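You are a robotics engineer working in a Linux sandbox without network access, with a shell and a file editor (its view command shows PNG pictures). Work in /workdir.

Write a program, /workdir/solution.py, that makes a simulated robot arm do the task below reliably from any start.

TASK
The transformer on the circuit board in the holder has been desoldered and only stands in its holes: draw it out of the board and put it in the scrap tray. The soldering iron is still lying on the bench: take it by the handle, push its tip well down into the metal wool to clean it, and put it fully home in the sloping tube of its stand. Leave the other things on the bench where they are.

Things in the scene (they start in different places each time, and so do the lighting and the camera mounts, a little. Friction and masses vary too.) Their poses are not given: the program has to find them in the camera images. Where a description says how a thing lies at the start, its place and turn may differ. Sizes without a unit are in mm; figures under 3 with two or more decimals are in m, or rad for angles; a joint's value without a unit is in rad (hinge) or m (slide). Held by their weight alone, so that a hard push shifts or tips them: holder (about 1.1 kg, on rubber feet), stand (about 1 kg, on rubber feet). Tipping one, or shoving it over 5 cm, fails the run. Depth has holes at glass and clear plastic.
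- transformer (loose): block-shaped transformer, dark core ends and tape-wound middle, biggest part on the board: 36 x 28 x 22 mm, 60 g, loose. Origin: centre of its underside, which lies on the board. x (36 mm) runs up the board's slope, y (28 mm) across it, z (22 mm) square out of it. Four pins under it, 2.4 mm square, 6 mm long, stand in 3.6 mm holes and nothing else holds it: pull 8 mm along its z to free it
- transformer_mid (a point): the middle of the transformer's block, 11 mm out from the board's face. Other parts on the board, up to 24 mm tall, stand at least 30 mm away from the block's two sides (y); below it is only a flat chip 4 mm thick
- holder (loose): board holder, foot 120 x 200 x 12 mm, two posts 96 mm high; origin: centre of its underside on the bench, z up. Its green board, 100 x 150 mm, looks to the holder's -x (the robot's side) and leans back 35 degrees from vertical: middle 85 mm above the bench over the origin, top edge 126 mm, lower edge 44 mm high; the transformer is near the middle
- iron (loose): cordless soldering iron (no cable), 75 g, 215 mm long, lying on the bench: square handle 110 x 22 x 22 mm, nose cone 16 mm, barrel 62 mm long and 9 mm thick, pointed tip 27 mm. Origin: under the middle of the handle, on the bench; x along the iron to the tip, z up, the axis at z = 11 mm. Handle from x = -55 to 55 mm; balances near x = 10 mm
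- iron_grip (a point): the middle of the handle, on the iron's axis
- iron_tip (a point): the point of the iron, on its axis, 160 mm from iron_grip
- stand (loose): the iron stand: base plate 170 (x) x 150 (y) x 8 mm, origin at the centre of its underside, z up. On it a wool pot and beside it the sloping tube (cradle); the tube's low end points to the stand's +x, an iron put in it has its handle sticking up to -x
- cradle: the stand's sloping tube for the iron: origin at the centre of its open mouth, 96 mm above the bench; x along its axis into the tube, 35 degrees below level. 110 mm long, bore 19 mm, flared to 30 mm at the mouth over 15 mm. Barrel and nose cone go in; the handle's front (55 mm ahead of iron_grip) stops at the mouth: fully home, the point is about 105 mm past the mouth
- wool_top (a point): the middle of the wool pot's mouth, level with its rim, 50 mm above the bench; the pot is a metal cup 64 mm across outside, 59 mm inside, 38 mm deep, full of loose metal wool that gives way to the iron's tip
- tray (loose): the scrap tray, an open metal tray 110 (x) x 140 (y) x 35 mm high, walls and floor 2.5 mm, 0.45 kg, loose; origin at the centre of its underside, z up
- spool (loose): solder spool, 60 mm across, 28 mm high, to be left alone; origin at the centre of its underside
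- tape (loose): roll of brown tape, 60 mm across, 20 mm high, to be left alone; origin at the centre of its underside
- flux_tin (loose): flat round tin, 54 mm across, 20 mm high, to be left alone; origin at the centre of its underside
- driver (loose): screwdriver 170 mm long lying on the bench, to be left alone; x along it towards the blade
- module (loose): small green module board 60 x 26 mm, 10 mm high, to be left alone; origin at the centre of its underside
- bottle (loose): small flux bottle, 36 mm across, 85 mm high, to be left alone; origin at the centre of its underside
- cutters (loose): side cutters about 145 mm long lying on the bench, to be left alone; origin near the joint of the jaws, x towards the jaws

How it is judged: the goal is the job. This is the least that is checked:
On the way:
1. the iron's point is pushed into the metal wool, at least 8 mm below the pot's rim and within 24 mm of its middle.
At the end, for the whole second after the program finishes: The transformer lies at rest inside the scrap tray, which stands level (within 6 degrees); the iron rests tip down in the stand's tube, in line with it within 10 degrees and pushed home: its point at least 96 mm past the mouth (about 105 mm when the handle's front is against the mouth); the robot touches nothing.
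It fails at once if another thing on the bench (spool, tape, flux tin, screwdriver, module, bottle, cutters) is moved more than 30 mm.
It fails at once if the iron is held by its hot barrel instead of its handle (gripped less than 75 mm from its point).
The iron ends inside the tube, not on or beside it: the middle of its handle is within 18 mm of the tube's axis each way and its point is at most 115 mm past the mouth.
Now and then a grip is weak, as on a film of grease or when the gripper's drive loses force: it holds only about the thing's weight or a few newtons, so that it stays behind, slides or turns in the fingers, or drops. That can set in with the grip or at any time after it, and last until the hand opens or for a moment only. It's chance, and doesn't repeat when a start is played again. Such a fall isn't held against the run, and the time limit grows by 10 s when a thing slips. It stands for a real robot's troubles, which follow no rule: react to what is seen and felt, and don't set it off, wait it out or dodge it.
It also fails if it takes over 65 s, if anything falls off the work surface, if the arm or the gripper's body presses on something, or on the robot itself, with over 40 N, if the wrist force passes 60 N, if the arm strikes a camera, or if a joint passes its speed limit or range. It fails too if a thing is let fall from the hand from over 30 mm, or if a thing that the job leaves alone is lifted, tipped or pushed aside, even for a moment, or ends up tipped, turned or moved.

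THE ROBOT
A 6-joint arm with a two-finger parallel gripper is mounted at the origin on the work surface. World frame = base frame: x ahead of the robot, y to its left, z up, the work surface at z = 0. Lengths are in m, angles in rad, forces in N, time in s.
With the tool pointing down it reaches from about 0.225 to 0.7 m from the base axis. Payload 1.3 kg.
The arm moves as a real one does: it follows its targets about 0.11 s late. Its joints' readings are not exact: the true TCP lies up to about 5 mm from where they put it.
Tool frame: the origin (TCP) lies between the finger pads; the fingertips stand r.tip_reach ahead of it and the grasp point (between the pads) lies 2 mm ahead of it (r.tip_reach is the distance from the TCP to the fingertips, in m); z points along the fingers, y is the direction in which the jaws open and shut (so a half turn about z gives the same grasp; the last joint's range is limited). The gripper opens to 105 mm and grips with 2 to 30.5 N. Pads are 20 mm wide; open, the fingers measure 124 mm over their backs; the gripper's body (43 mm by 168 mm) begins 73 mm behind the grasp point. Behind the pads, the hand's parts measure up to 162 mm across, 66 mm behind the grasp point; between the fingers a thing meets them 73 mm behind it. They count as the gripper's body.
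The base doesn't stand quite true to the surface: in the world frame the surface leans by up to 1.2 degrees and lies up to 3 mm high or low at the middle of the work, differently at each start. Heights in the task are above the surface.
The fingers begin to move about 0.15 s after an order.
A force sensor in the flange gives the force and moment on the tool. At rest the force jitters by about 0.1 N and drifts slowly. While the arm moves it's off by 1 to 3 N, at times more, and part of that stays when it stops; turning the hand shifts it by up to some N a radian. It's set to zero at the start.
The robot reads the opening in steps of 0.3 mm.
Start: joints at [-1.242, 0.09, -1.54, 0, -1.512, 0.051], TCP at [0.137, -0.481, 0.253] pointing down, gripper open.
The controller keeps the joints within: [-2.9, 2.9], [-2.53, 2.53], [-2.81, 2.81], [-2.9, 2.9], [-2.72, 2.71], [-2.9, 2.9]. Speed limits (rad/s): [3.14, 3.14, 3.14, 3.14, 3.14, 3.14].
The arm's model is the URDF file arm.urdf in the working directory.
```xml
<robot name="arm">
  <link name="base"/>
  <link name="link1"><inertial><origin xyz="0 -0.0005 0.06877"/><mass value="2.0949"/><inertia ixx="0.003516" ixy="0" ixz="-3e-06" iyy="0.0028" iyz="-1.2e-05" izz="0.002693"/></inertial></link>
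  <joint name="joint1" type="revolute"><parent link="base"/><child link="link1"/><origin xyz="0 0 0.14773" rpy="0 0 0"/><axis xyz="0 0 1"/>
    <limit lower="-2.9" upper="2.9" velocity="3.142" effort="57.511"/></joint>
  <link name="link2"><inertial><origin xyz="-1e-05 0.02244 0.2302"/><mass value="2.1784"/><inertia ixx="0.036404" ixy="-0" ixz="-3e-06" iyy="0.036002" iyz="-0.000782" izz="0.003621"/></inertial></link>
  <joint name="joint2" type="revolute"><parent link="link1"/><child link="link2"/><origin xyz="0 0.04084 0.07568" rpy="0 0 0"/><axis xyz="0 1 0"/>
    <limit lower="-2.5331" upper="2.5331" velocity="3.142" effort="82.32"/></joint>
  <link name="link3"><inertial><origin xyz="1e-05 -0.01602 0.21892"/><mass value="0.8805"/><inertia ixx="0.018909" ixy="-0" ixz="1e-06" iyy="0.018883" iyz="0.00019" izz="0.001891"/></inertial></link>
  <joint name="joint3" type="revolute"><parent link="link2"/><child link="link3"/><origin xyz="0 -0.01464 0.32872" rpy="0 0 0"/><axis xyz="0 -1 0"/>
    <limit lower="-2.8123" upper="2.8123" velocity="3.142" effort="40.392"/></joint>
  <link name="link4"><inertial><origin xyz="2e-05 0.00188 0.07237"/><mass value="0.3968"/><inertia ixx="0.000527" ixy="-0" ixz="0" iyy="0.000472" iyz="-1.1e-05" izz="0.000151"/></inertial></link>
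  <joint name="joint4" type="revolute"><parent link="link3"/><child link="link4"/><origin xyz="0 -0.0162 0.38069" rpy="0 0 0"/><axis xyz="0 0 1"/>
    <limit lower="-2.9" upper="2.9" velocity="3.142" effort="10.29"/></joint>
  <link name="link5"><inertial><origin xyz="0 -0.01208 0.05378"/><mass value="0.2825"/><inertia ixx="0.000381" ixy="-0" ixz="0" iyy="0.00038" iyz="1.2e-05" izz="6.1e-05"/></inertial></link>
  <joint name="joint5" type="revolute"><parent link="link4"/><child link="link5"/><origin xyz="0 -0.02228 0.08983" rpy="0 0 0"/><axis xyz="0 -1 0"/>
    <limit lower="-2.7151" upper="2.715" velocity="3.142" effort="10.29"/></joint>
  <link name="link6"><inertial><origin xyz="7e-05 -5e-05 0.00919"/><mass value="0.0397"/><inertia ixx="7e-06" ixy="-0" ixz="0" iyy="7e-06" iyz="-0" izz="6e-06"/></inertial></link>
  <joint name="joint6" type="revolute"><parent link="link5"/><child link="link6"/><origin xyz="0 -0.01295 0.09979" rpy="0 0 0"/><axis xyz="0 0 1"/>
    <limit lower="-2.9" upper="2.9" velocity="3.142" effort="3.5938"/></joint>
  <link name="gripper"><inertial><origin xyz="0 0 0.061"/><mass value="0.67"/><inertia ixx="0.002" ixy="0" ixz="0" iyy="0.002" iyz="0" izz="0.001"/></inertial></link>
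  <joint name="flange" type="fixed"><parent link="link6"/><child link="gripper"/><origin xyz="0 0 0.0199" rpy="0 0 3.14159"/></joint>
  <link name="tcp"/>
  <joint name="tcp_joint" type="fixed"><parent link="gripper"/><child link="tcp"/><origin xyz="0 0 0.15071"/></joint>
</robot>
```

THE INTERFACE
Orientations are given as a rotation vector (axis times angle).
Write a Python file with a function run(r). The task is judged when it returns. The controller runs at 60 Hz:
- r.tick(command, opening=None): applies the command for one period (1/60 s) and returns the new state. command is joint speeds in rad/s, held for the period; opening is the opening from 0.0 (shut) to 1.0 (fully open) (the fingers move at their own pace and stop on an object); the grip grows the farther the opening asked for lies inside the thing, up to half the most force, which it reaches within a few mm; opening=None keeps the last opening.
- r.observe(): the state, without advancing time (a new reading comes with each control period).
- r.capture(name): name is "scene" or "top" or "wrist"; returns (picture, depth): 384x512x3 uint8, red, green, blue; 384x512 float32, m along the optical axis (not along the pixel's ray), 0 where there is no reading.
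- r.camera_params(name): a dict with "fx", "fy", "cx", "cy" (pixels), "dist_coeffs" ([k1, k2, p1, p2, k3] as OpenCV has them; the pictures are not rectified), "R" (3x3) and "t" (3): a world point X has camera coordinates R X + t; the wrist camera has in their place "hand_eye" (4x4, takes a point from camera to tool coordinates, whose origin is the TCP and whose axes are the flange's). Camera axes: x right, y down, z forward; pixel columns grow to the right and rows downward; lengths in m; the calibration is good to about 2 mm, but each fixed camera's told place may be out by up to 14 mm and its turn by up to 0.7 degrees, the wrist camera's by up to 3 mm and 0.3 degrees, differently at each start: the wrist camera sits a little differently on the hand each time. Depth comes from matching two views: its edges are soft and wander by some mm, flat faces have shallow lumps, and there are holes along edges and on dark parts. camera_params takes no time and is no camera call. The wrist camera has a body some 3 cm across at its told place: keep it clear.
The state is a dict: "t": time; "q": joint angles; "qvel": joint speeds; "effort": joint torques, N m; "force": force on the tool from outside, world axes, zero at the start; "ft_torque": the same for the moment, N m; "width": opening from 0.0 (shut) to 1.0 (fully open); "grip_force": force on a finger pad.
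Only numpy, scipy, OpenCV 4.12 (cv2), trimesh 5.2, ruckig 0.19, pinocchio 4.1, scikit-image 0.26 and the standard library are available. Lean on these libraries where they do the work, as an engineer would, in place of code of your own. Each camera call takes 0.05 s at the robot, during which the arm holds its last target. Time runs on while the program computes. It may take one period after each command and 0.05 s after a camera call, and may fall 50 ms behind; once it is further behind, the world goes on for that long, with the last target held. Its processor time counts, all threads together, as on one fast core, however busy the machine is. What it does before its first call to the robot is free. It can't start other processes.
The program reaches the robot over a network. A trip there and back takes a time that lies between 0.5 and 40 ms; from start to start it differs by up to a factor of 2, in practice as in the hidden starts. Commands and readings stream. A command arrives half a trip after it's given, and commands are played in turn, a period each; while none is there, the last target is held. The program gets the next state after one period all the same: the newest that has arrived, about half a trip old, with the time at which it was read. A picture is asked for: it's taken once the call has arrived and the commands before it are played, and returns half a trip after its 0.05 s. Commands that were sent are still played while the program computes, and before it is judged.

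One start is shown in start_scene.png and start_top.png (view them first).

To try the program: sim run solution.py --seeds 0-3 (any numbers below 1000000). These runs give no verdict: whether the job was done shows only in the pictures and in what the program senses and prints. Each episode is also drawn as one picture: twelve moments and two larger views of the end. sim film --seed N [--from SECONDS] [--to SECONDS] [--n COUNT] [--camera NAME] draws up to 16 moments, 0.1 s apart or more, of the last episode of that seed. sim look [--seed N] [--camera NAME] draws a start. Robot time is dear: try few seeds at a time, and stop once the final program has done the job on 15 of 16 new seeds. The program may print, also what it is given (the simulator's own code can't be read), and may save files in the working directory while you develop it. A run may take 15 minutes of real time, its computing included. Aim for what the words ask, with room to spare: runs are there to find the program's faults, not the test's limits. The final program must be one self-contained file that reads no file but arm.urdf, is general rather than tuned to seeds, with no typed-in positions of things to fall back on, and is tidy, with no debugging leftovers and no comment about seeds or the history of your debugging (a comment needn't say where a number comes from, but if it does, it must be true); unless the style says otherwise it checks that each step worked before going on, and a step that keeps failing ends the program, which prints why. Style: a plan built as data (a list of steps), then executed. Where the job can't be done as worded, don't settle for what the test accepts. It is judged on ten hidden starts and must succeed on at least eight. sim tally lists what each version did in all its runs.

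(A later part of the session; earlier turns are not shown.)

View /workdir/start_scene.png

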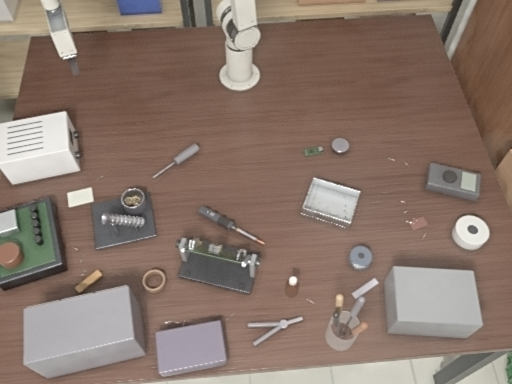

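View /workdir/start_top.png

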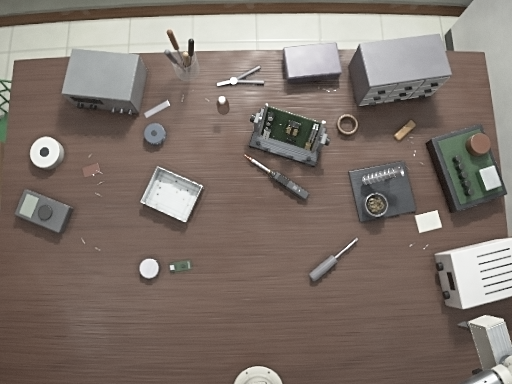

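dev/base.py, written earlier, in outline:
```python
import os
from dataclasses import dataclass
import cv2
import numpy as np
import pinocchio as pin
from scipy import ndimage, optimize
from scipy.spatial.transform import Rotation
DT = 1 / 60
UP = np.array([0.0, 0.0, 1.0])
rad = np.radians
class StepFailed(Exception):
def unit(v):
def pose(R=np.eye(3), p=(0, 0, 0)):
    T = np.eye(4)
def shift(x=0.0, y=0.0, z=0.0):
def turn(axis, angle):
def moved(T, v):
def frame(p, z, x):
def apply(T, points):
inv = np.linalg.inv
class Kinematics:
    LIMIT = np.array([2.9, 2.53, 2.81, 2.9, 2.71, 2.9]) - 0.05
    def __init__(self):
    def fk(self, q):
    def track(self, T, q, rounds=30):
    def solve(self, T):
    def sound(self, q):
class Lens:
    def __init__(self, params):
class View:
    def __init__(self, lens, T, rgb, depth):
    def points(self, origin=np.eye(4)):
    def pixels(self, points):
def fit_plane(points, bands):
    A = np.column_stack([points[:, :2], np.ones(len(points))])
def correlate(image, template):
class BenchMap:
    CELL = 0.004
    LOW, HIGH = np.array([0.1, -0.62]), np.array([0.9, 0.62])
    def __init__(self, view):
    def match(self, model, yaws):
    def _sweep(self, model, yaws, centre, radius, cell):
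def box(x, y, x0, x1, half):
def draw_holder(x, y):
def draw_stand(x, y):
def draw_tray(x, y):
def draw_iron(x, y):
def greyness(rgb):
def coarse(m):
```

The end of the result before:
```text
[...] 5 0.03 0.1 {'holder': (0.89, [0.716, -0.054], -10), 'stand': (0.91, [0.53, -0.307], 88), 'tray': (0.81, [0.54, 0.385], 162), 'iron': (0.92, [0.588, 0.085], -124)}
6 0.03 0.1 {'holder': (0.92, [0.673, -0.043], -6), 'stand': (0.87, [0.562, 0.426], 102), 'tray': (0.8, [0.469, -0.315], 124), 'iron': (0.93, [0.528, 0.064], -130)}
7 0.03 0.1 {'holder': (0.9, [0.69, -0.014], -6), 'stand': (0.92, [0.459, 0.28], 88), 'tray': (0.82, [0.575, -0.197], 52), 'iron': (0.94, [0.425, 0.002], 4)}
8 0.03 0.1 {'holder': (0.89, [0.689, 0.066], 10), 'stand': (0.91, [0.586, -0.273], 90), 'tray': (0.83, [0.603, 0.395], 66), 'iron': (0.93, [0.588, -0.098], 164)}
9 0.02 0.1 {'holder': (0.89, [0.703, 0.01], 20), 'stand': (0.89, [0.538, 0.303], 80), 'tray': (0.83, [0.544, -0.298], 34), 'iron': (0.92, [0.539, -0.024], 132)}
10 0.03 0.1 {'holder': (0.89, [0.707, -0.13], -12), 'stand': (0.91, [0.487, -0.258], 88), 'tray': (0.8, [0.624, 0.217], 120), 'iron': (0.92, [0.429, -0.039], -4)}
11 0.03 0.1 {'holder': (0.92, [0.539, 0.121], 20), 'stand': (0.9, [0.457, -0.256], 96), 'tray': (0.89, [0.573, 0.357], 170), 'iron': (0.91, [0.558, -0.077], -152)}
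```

```bash
cd /workdir; sed -i 's/e.append(round(\(.*\),2))/e.append(float(round(\1,2)))/' dev/look.py; sim run dev/look.py --seeds 0; sim run dev/look.py --seeds 1; i=0; for f in data/look_1*.pkl; do mv $f data/l$i.pkl; i=$((i+1)); done
cat > dev/v3.py <<'E'
import sys,pickle;sys.path.insert(0,'dev')
from base import *
d=pickle.load(open(f'data/l{sys.argv[1]}.pkl','rb'));L=Lens(d['wp']);rows=[]
for n in 'tray tr0 tr1 tr2 st0 st1 ir0 ir1'.split():
    if n not in d:continue
    im,dep,T=d[n];v=View(L,T@d['HE'],im,dep);h=v.points()[...,2]
    c=cv2.applyColorMap(np.clip((h+.01)/.14*255,0,255).astype(np.uint8),cv2.COLORMAP_TURBO);c[dep==0]=0
    rows.append(np.hstack([im[...,::-1],c]));print(n,dep[dep>0].min())
while len(rows)<8:rows.append(rows[0]*0)
cv2.imwrite(f'm{sys.argv[1]}.png',np.vstack([np.hstack(rows[i:i+2]) for i in range(0,8,2)]))
E
python3 dev/v3.py 0; python3 dev/v3.py 1
```

View /workdir/m0.png

View /workdir/m1.png

```text
seed 0: ran (13.77 s, 0.15 s of it while the program computed)
  peaks (forces smoothed over 0.04 s; joint_speed as a share of its limit): {'wrist_N': 2.79, 'joint_speed': 0.71}
  printed:
    t 0.2167
    tray [-0.55  0.17 -1.64 -0.02 -0.98  0.05] [3.92, 3.82, 3.29, 2.65, 2.21] [-0.1 -1.   2.5 -0.  -0.1 -0.2] [-5.4 -1.  -2.8] 0.9988577955454025
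    tr0 [ 0.25  0.22 -1.58 -0.23 -0.86  0.46] [3.22, 1.63, 0.68, 0.96, 1.33] [-0.9 -0.5  1.3 -0.2 -0.   0. ] [-7.8 -4.5 -4.3] 0.9988577955454025
    tr1 [ 0.23  0.34 -1.54 -0.24 -0.77  0.46] [1.13, 1.71, 1.74, 1.75, 1.74] [-0.   0.   2.5 -0.2  0.1  0. ] [-8.2 -3.5 -3.8] 0.4994288977727013
    tr2 [ 0.25  0.18 -1.58 -0.23 -0.89  0.46] [3.06, 1.96, 1.68, 1.64, 1.61] [-0.1 -0.2  2.2 -0.2  0.   0.1] [-7.8 -3.7 -4. ] 0.003026841804683038
    st0 [ 0.37  0.13 -1.6   0.22 -1.27 -1.01] [1.78, 1.58, 1.56, 1.56, 1.54] [ 0.2 -0.4  2.2 -0.1  0.  -0. ] [ -6.8 -14.5  -2.2] 0.9988577955454025
    st1 [-0.11  0.06 -1.96  0.96 -1.19 -1.85] [1.08, 1.36, 1.56, 1.59, 1.48] [ 1.3 -0.7  2.1 -0.2 -0.3 -0. ] [ -6.7 -11.2  -6.3] 0.9988577955454025
    ir0 [-0.06 -0.02 -1.8  -0.02 -1.1   0.09] [1.68, 0.9, 0.77, 1.05, 1.28] [-0.2 -0.4  1.7  0.  -0.  -0.1] [-8.3 -3.1 -2.9] 0.9988577955454025
    ir1 [-0.07  0.46 -1.41 -0.   -1.27  0.07] [4.77, 4.19, 3.77, 3.04, 2.37] [ 0.3 -2.   1.9 -0.4  0.2  0.3] [-9.6 -2.7  0.3] 0.9988577955454025
seed 0 drawn, picture: /workdir/pics/film_15_0.png
1 run
seed 1: ran (14.67 s, 0.16 s of it while the program computed)
  peaks (forces smoothed over 0.04 s; joint_speed as a share of its limit): {'wrist_N': 2.29, 'joint_speed': 0.72}
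  printed:
    t 0.2167
    tray [ 0.82 -0.19 -1.99 -0.02 -0.98  0.07] [2.63, 1.72, 1.13, 0.82, 0.67] [-0.7 -0.4  0.6 -0.  -0.1 -0.1] [-2.1  9.3  1.4] 0.9988577955454025
    tr0 [ 0.07  0.16 -1.63  0.35 -0.94 -0.74] [2.44, 1.81, 1.54, 1.2, 0.97] [ 1.2 -1.9 -1.  -0.3  0.   0.2] [-2.5  9.2  1.2] 0.9988577955454025
    tr1 [ 0.1   0.27 -1.61  0.36 -0.84 -0.75] [0.22, 0.33, 0.34, 0.34, 0.34] [ 0.  -0.   0.4 -0.1  0.1 -0. ] [-2.3  8.1  2.6] 0.4994288977727013
    tr2 [ 0.06  0.12 -1.63  0.35 -0.98 -0.74] [1.5, 0.53, 0.36, 0.32, 0.31] [ 0.1 -0.4  0.1 -0.   0.  -0.1] [-2.8  8.2  1.8] 0.003026841804683038
    st0 [-0.7   0.44 -1.26  0.19 -1.62 -2.31] [1.76, 1.49, 1.09, 0.78, 0.63] [-0.7 -1.2 -0.5 -0.   0.   0.1] [-5.2  9.2  1.8] 0.9988577955454025
    st1 [-0.92  1.22 -0.37  0.6  -2.23 -2.32] [2.72, 1.3, 1.23, 1.25, 1.23] [ 1.5  1.3 -0.2 -0.3  0.   0. ] [-4.9  5.   3.2] 0.9988577955454025
    ir0 [-0.05 -0.14 -1.92  0.1  -1.12 -0.4 ] [2.66, 2.14, 1.74, 1.25, 0.9] [-0.6 -0.8  0.8  0.  -0.2 -0.1] [-0.2  7.8  1. ] 0.9988577955454025
    ir1 [-0.    0.11 -1.86  0.   -1.18 -0.32] [1.06, 0.43, 0.75, 0.84, 0.55] [ 0.  -1.2 -0.1 -0.1  0.2  0. ] [1.5 8.9 0.5] 0.9988577955454025
seed 1 drawn, picture: /workdir/pics/film_16_1.png
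1 run
tray 0.05071031
tr0 0.05077661
tr1 0.050803997
tr2 0.050219916
st0 0.05065558
st1 0.05075874
ir0 0.05045849
ir1 0.05066401
tray 0.050047696
tr0 0.050087143
tr1 0.050001822
tr2 0.050083824
st0 0.05012346
st1 0.050086454
ir0 0.050028518
ir1 0.050022274
```

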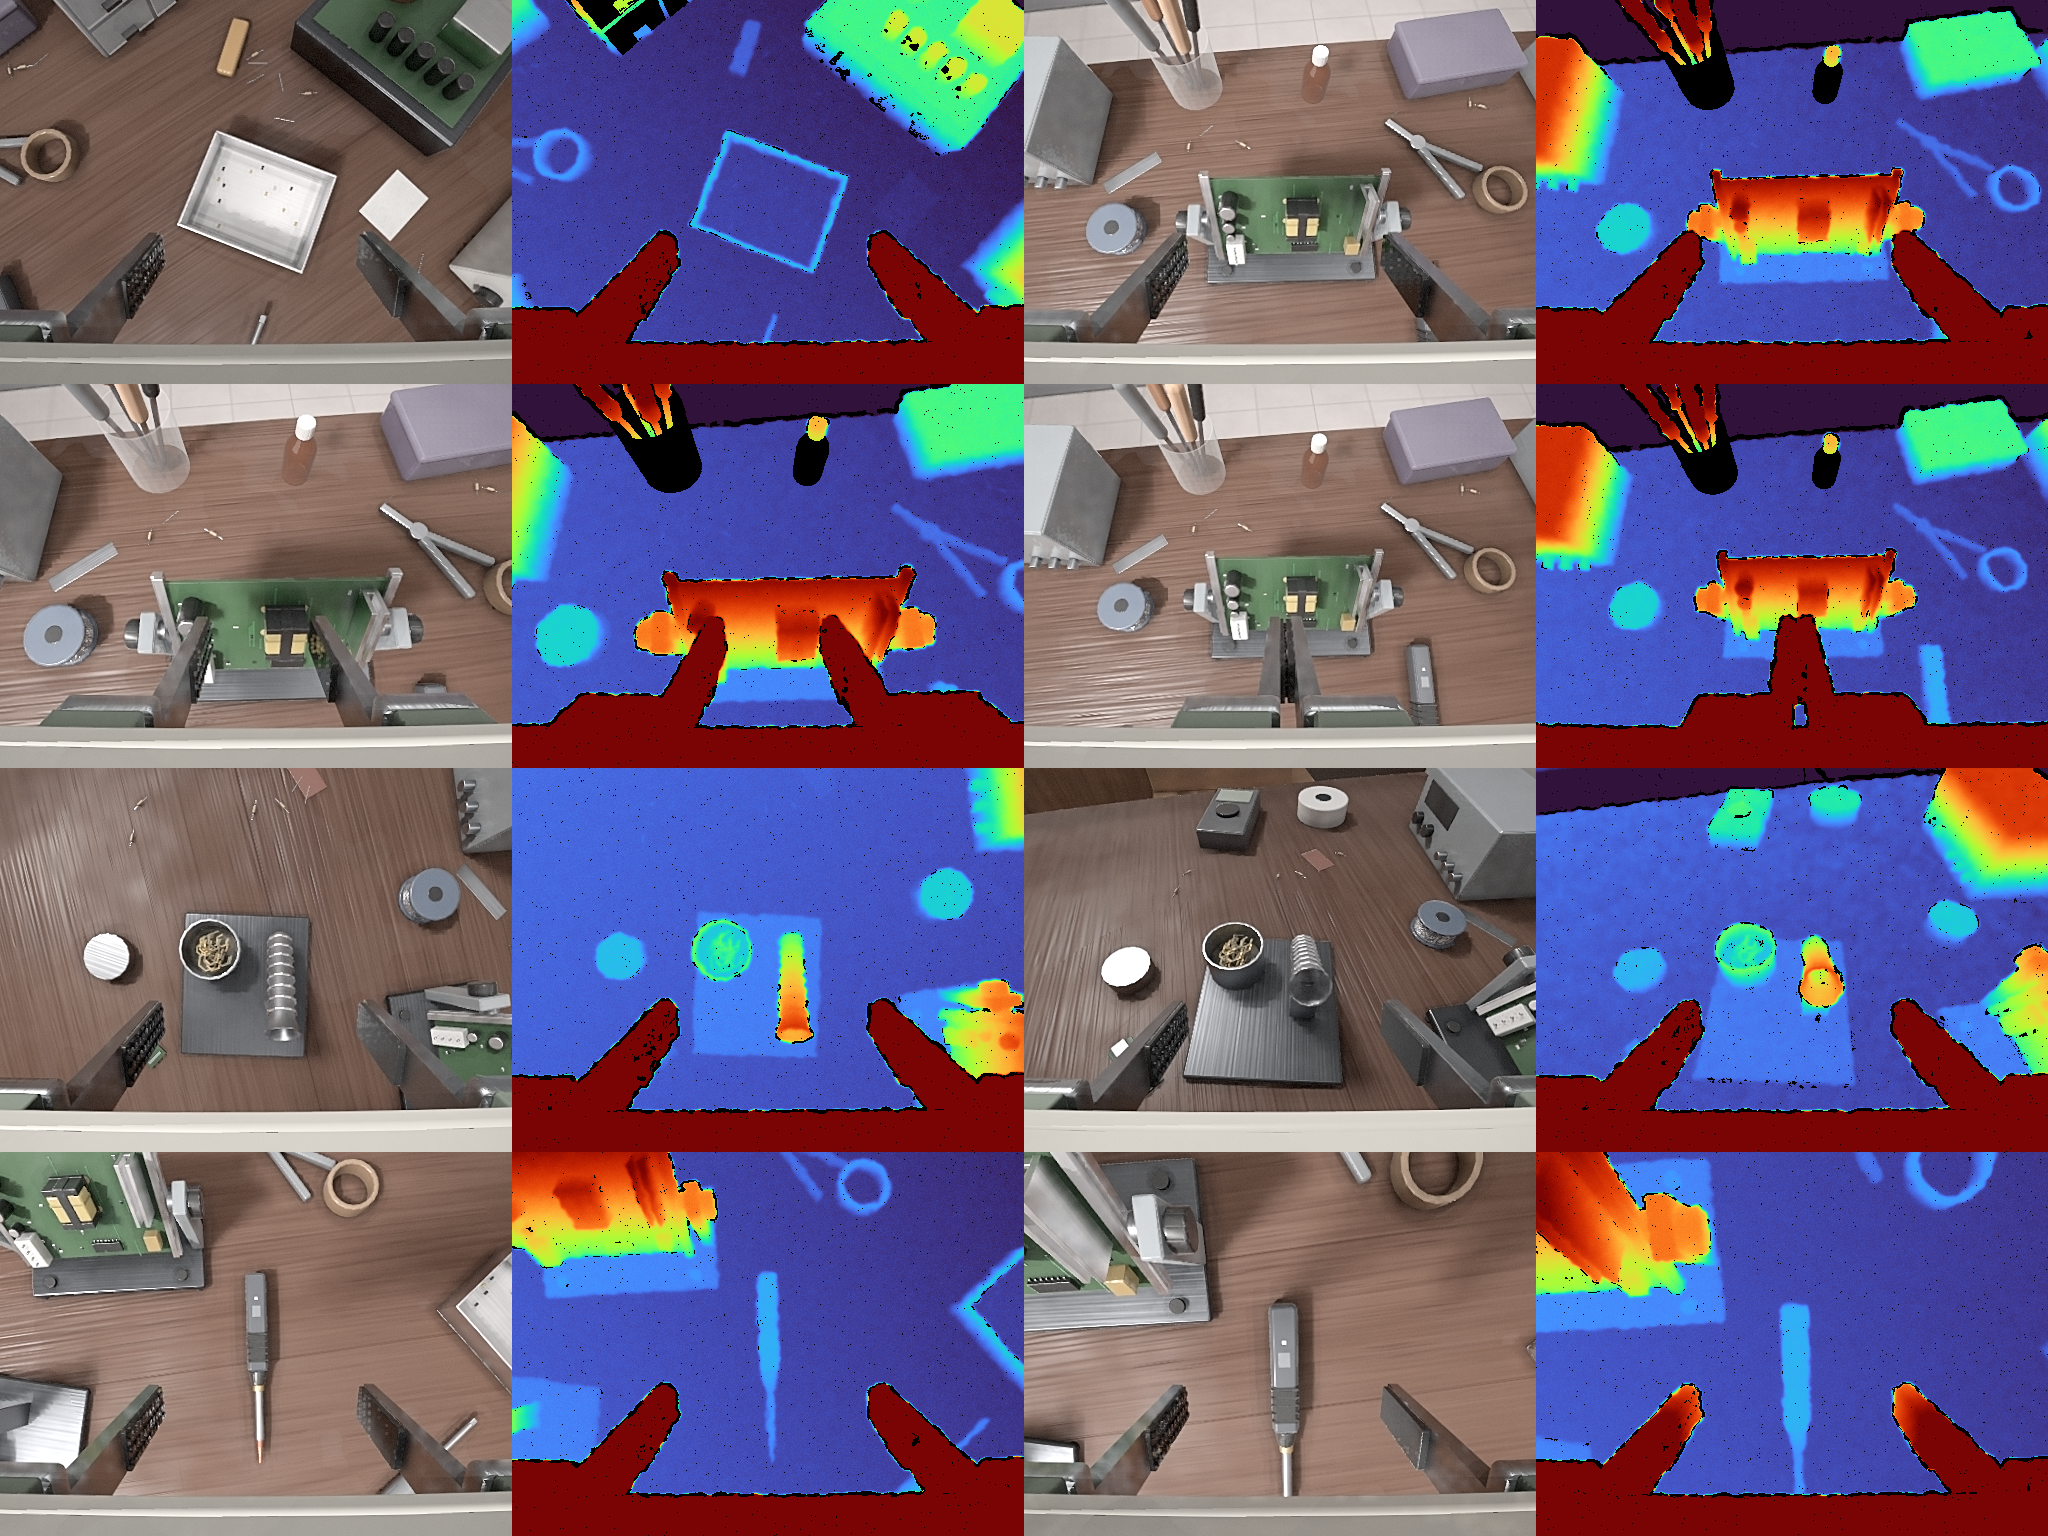

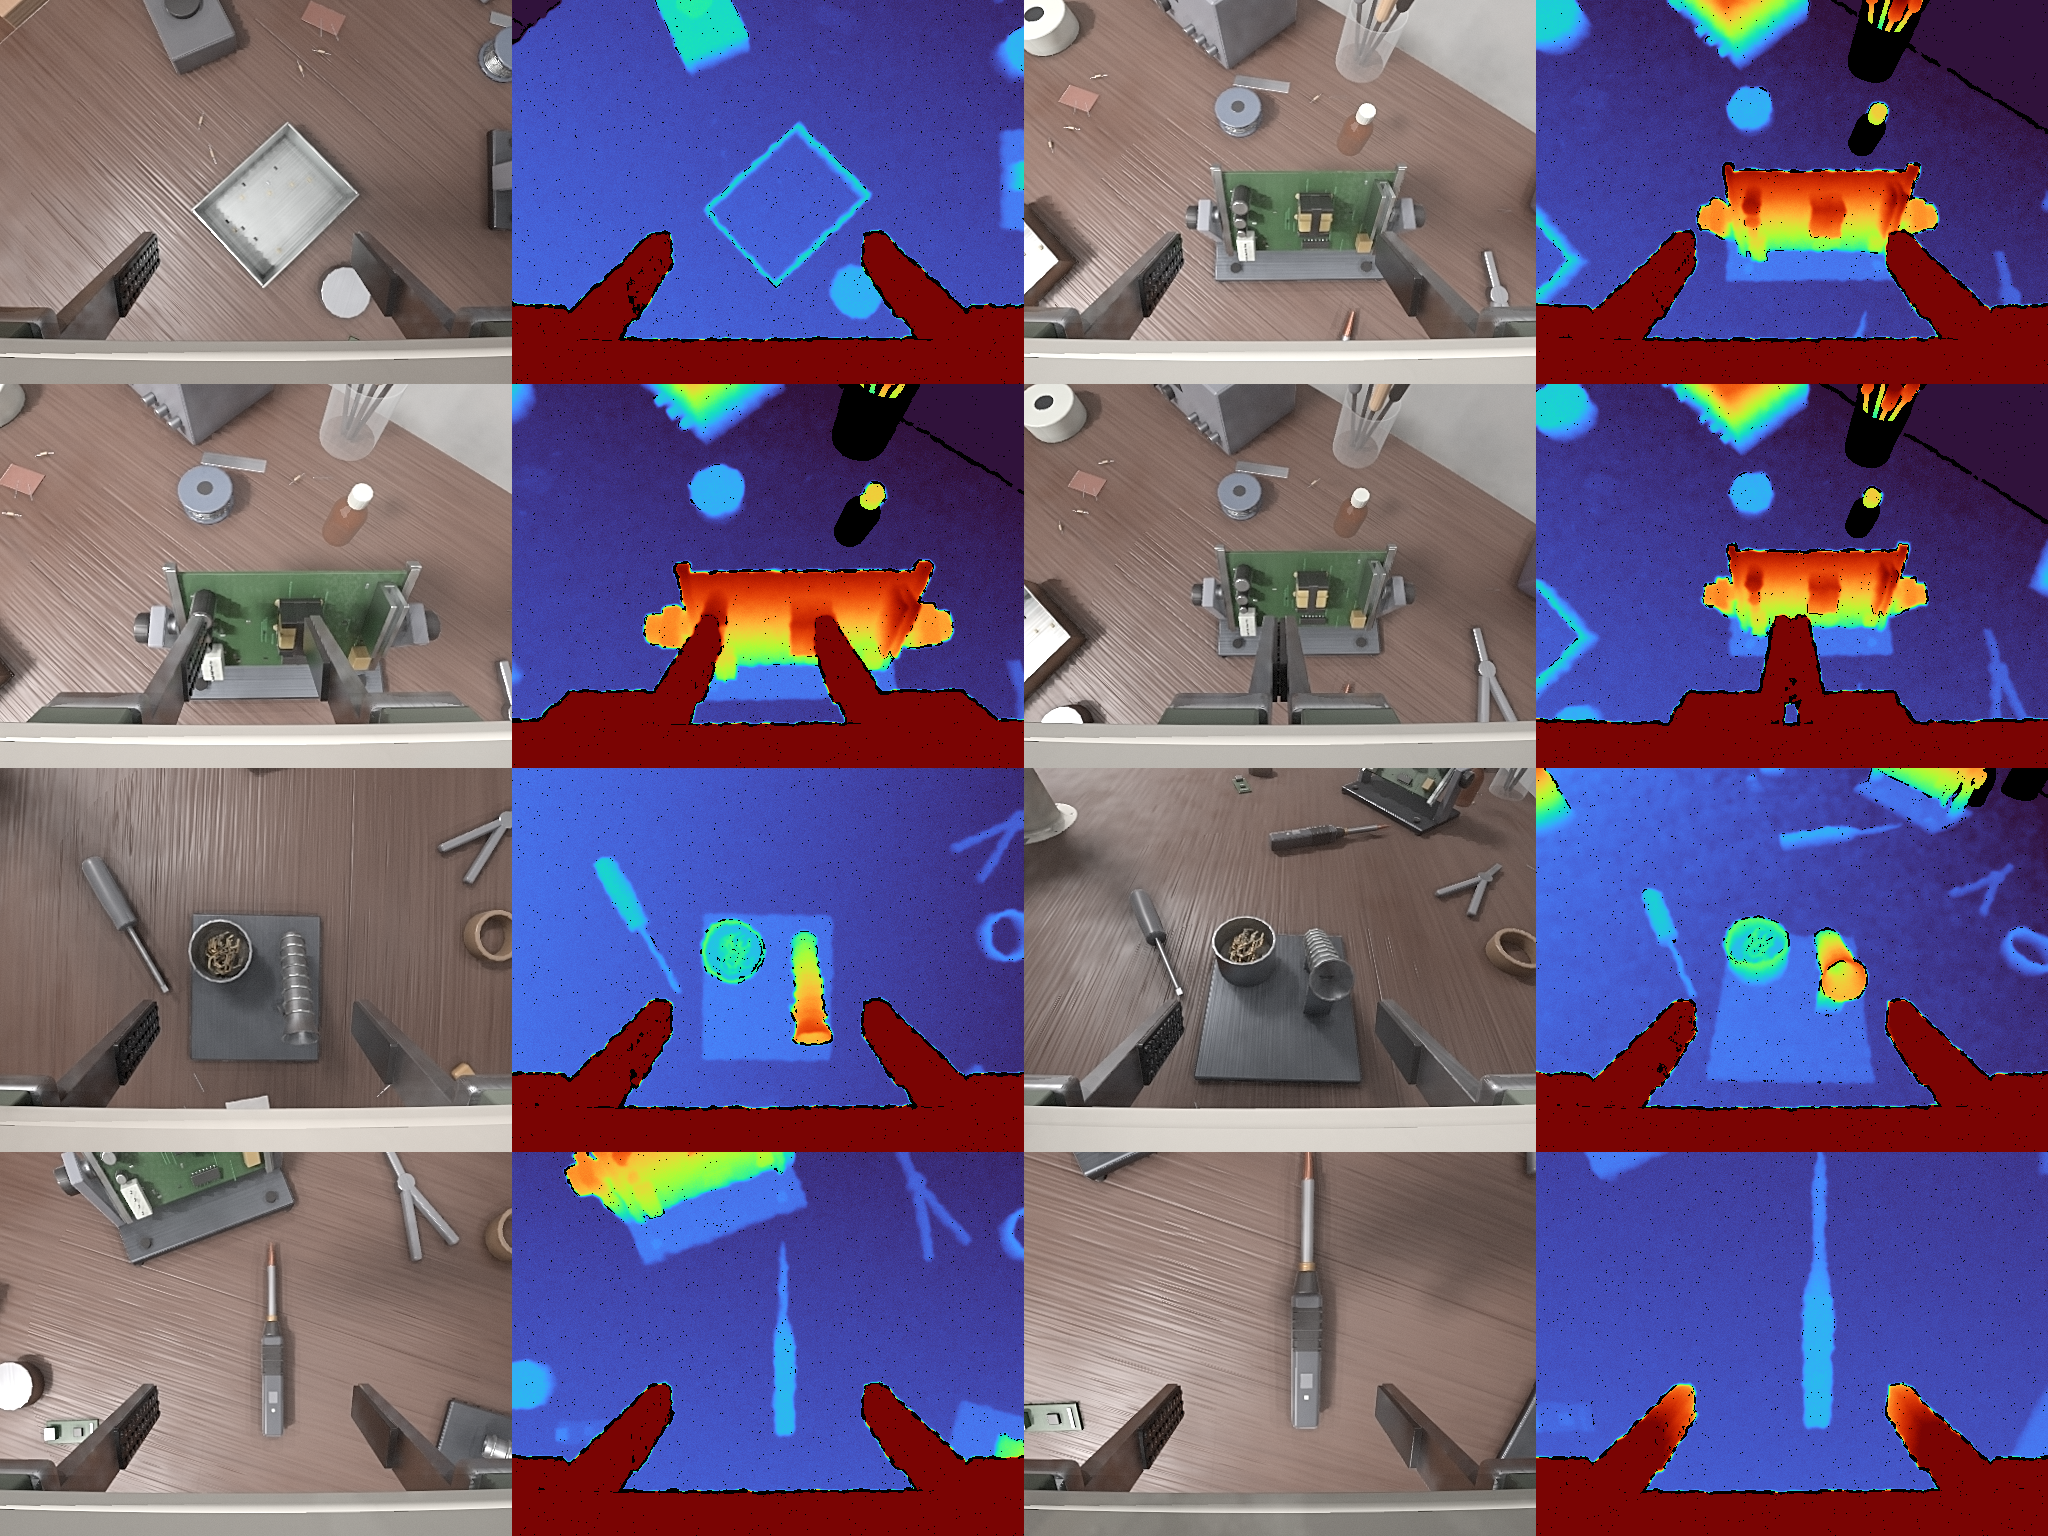

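```bash
cd /workdir; cat > dev/plot.py <<'E'
import numpy as np,cv2
def scat(P,ax,lim,col=None,s=4,title=''):
    (a0,a1),(b0,b1)=lim;W=int((a1-a0)*s);H=int((b1-b0)*s);im=np.full((H,W,3),255,np.uint8)
    for a in range(-400,900,10):
        if a0<=a<a1: cv2.line(im,(int((a-a0)*s),0),(int((a-a0)*s),H),(215,215,215) if a%50 else (150,150,150));(a%20==0) and cv2.putText(im,str(a),(int((a-a0)*s),10),0,.33,0)
        if b0<=a<b1: cv2.line(im,(0,int((b1-a)*s)),(W,int((b1-a)*s)),(215,215,215) if a%50 else (150,150,150));(a%20==0) and cv2.putText(im,str(a),(0,int((b1-a)*s)),0,.33,0)
    u=((P[:,ax[0]]*1e3-a0)*s).astype(int);v=((b1-P[:,ax[1]]*1e3)*s).astype(int);k=(u>=0)&(u<W-1)&(v>=0)&(v<H-1)
    if col is None:
        w=P[:,3-sum(ax)];w=(w-w[k].min())/(np.ptp(w[k])+1e-9);col=cv2.applyColorMap((np.clip(w,0,1)*255).astype(np.uint8)[:,None],cv2.COLORMAP_TURBO)[:,0]
    for du in(0,1):
        for dv in(0,1): im[v[k]+dv,u[k]+du]=col[k]
    cv2.putText(im,title,(30,30),0,.5,0);return im
def grid(rows,f='m.png'):
    R=[]
    for r in rows:
        h=max(a.shape[0] for a in r);R.append(np.hstack([cv2.copyMakeBorder(a,0,h-a.shape[0],0,5,0) for a in r]))
    w=max(a.shape[1] for a in R);cv2.imwrite(f,np.vstack([cv2.copyMakeBorder(a,0,5,0,w-a.shape[1],0) for a in R]))
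E
cat > dev/v4.py <<'E'
import sys,pickle;sys.path.insert(0,'dev')
from base import *
from plot import *
rows=[];rows2=[]
for s in(0,1):
    d=pickle.load(open(f'data/l{s}.pkl','rb'));L=Lens(d['wp'])
    def V(n): im,dep,T=d[n];return View(L,T@d['HE'],im,dep),T
    v,T=V('tray');P=v.points(T)[v.valid];P=P[P[:,2]<.03]
    rows2.append([scat(P,(1,2),((-90,90),(-100,30)),s=5),scat(P[P[:,1]>0],(0,2),((-40,60),(-100,30)),s=5),scat(P[P[:,2]>-.03],(1,0),((-80,80),(-30,30)),s=5)])
    v,T=V('st0');p=v.points()[v.valid];B=fit_plane(p[p[:,2]<.03],(.01,.004,.002,.001));print(B[2],B[:3,2])
    S=d['c']['stand'];p=v.points(B)[v.valid];c=apply(inv(B),S[:3,3]);k=(np.linalg.norm(p[:,:2]-c[:2],axis=1)<.125)&(p[:,2]>.004)&(p[:,2]<.011)
    m=np.zeros(v.valid.shape,np.uint8);m[v.valid]=k;m=cv2.morphologyEx(m,cv2.MORPH_OPEN,np.ones((3,3)));n,l,st,_=cv2.connectedComponentsWithStats(m);k=(l==1+st[1:,4].argmax())[v.valid]
    (cx,cy),wh,a=cv2.minAreaRect(p[k,:2]*1000);print(wh,a,np.median(p[k,2]))
    a=rad(a)+np.pi/2*np.round((np.arctan2(S[1,0],S[0,0])-rad(a))/(np.pi/2));S=B@shift(cx/1e3,cy/1e3)@turn('z',a)
    P=v.points(S)[v.valid];P=P[(abs(P[:,0])<.1)&(abs(P[:,1])<.09)&(P[:,2]<.13)]
    v1,_=V('st1');P1=v1.points(S)[v1.valid];P1=P1[(abs(P1[:,0])<.1)&(abs(P1[:,1])<.09)&(P1[:,2]<.13)]
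    rows.append([scat(P,(0,1),((-100,100),(-90,90))),scat(P[P[:,1]<0],(0,2),((-100,70),(-10,130))),scat(P1[P1[:,1]<0],(0,2),((-100,70),(-10,130)))])
grid(rows);grid(rows2,'m1.png')
E
python3 dev/v4.py
```

View /workdir/m.png

View /workdir/m1.png

```text
[-0.00812972  0.0082361   0.99993303  0.00574231] [ 0.00812999 -0.00823583  0.99993303]
(171.30728149414062, 152.4053955078125) 73.90974426269531 0.008394145
[-0.02256208 -0.0017001   0.999744    0.01165222] [0.02256211 0.00169967 0.999744  ]
(151.549072265625, 170.3262176513672) 1.0149012804031372 0.008328231
```

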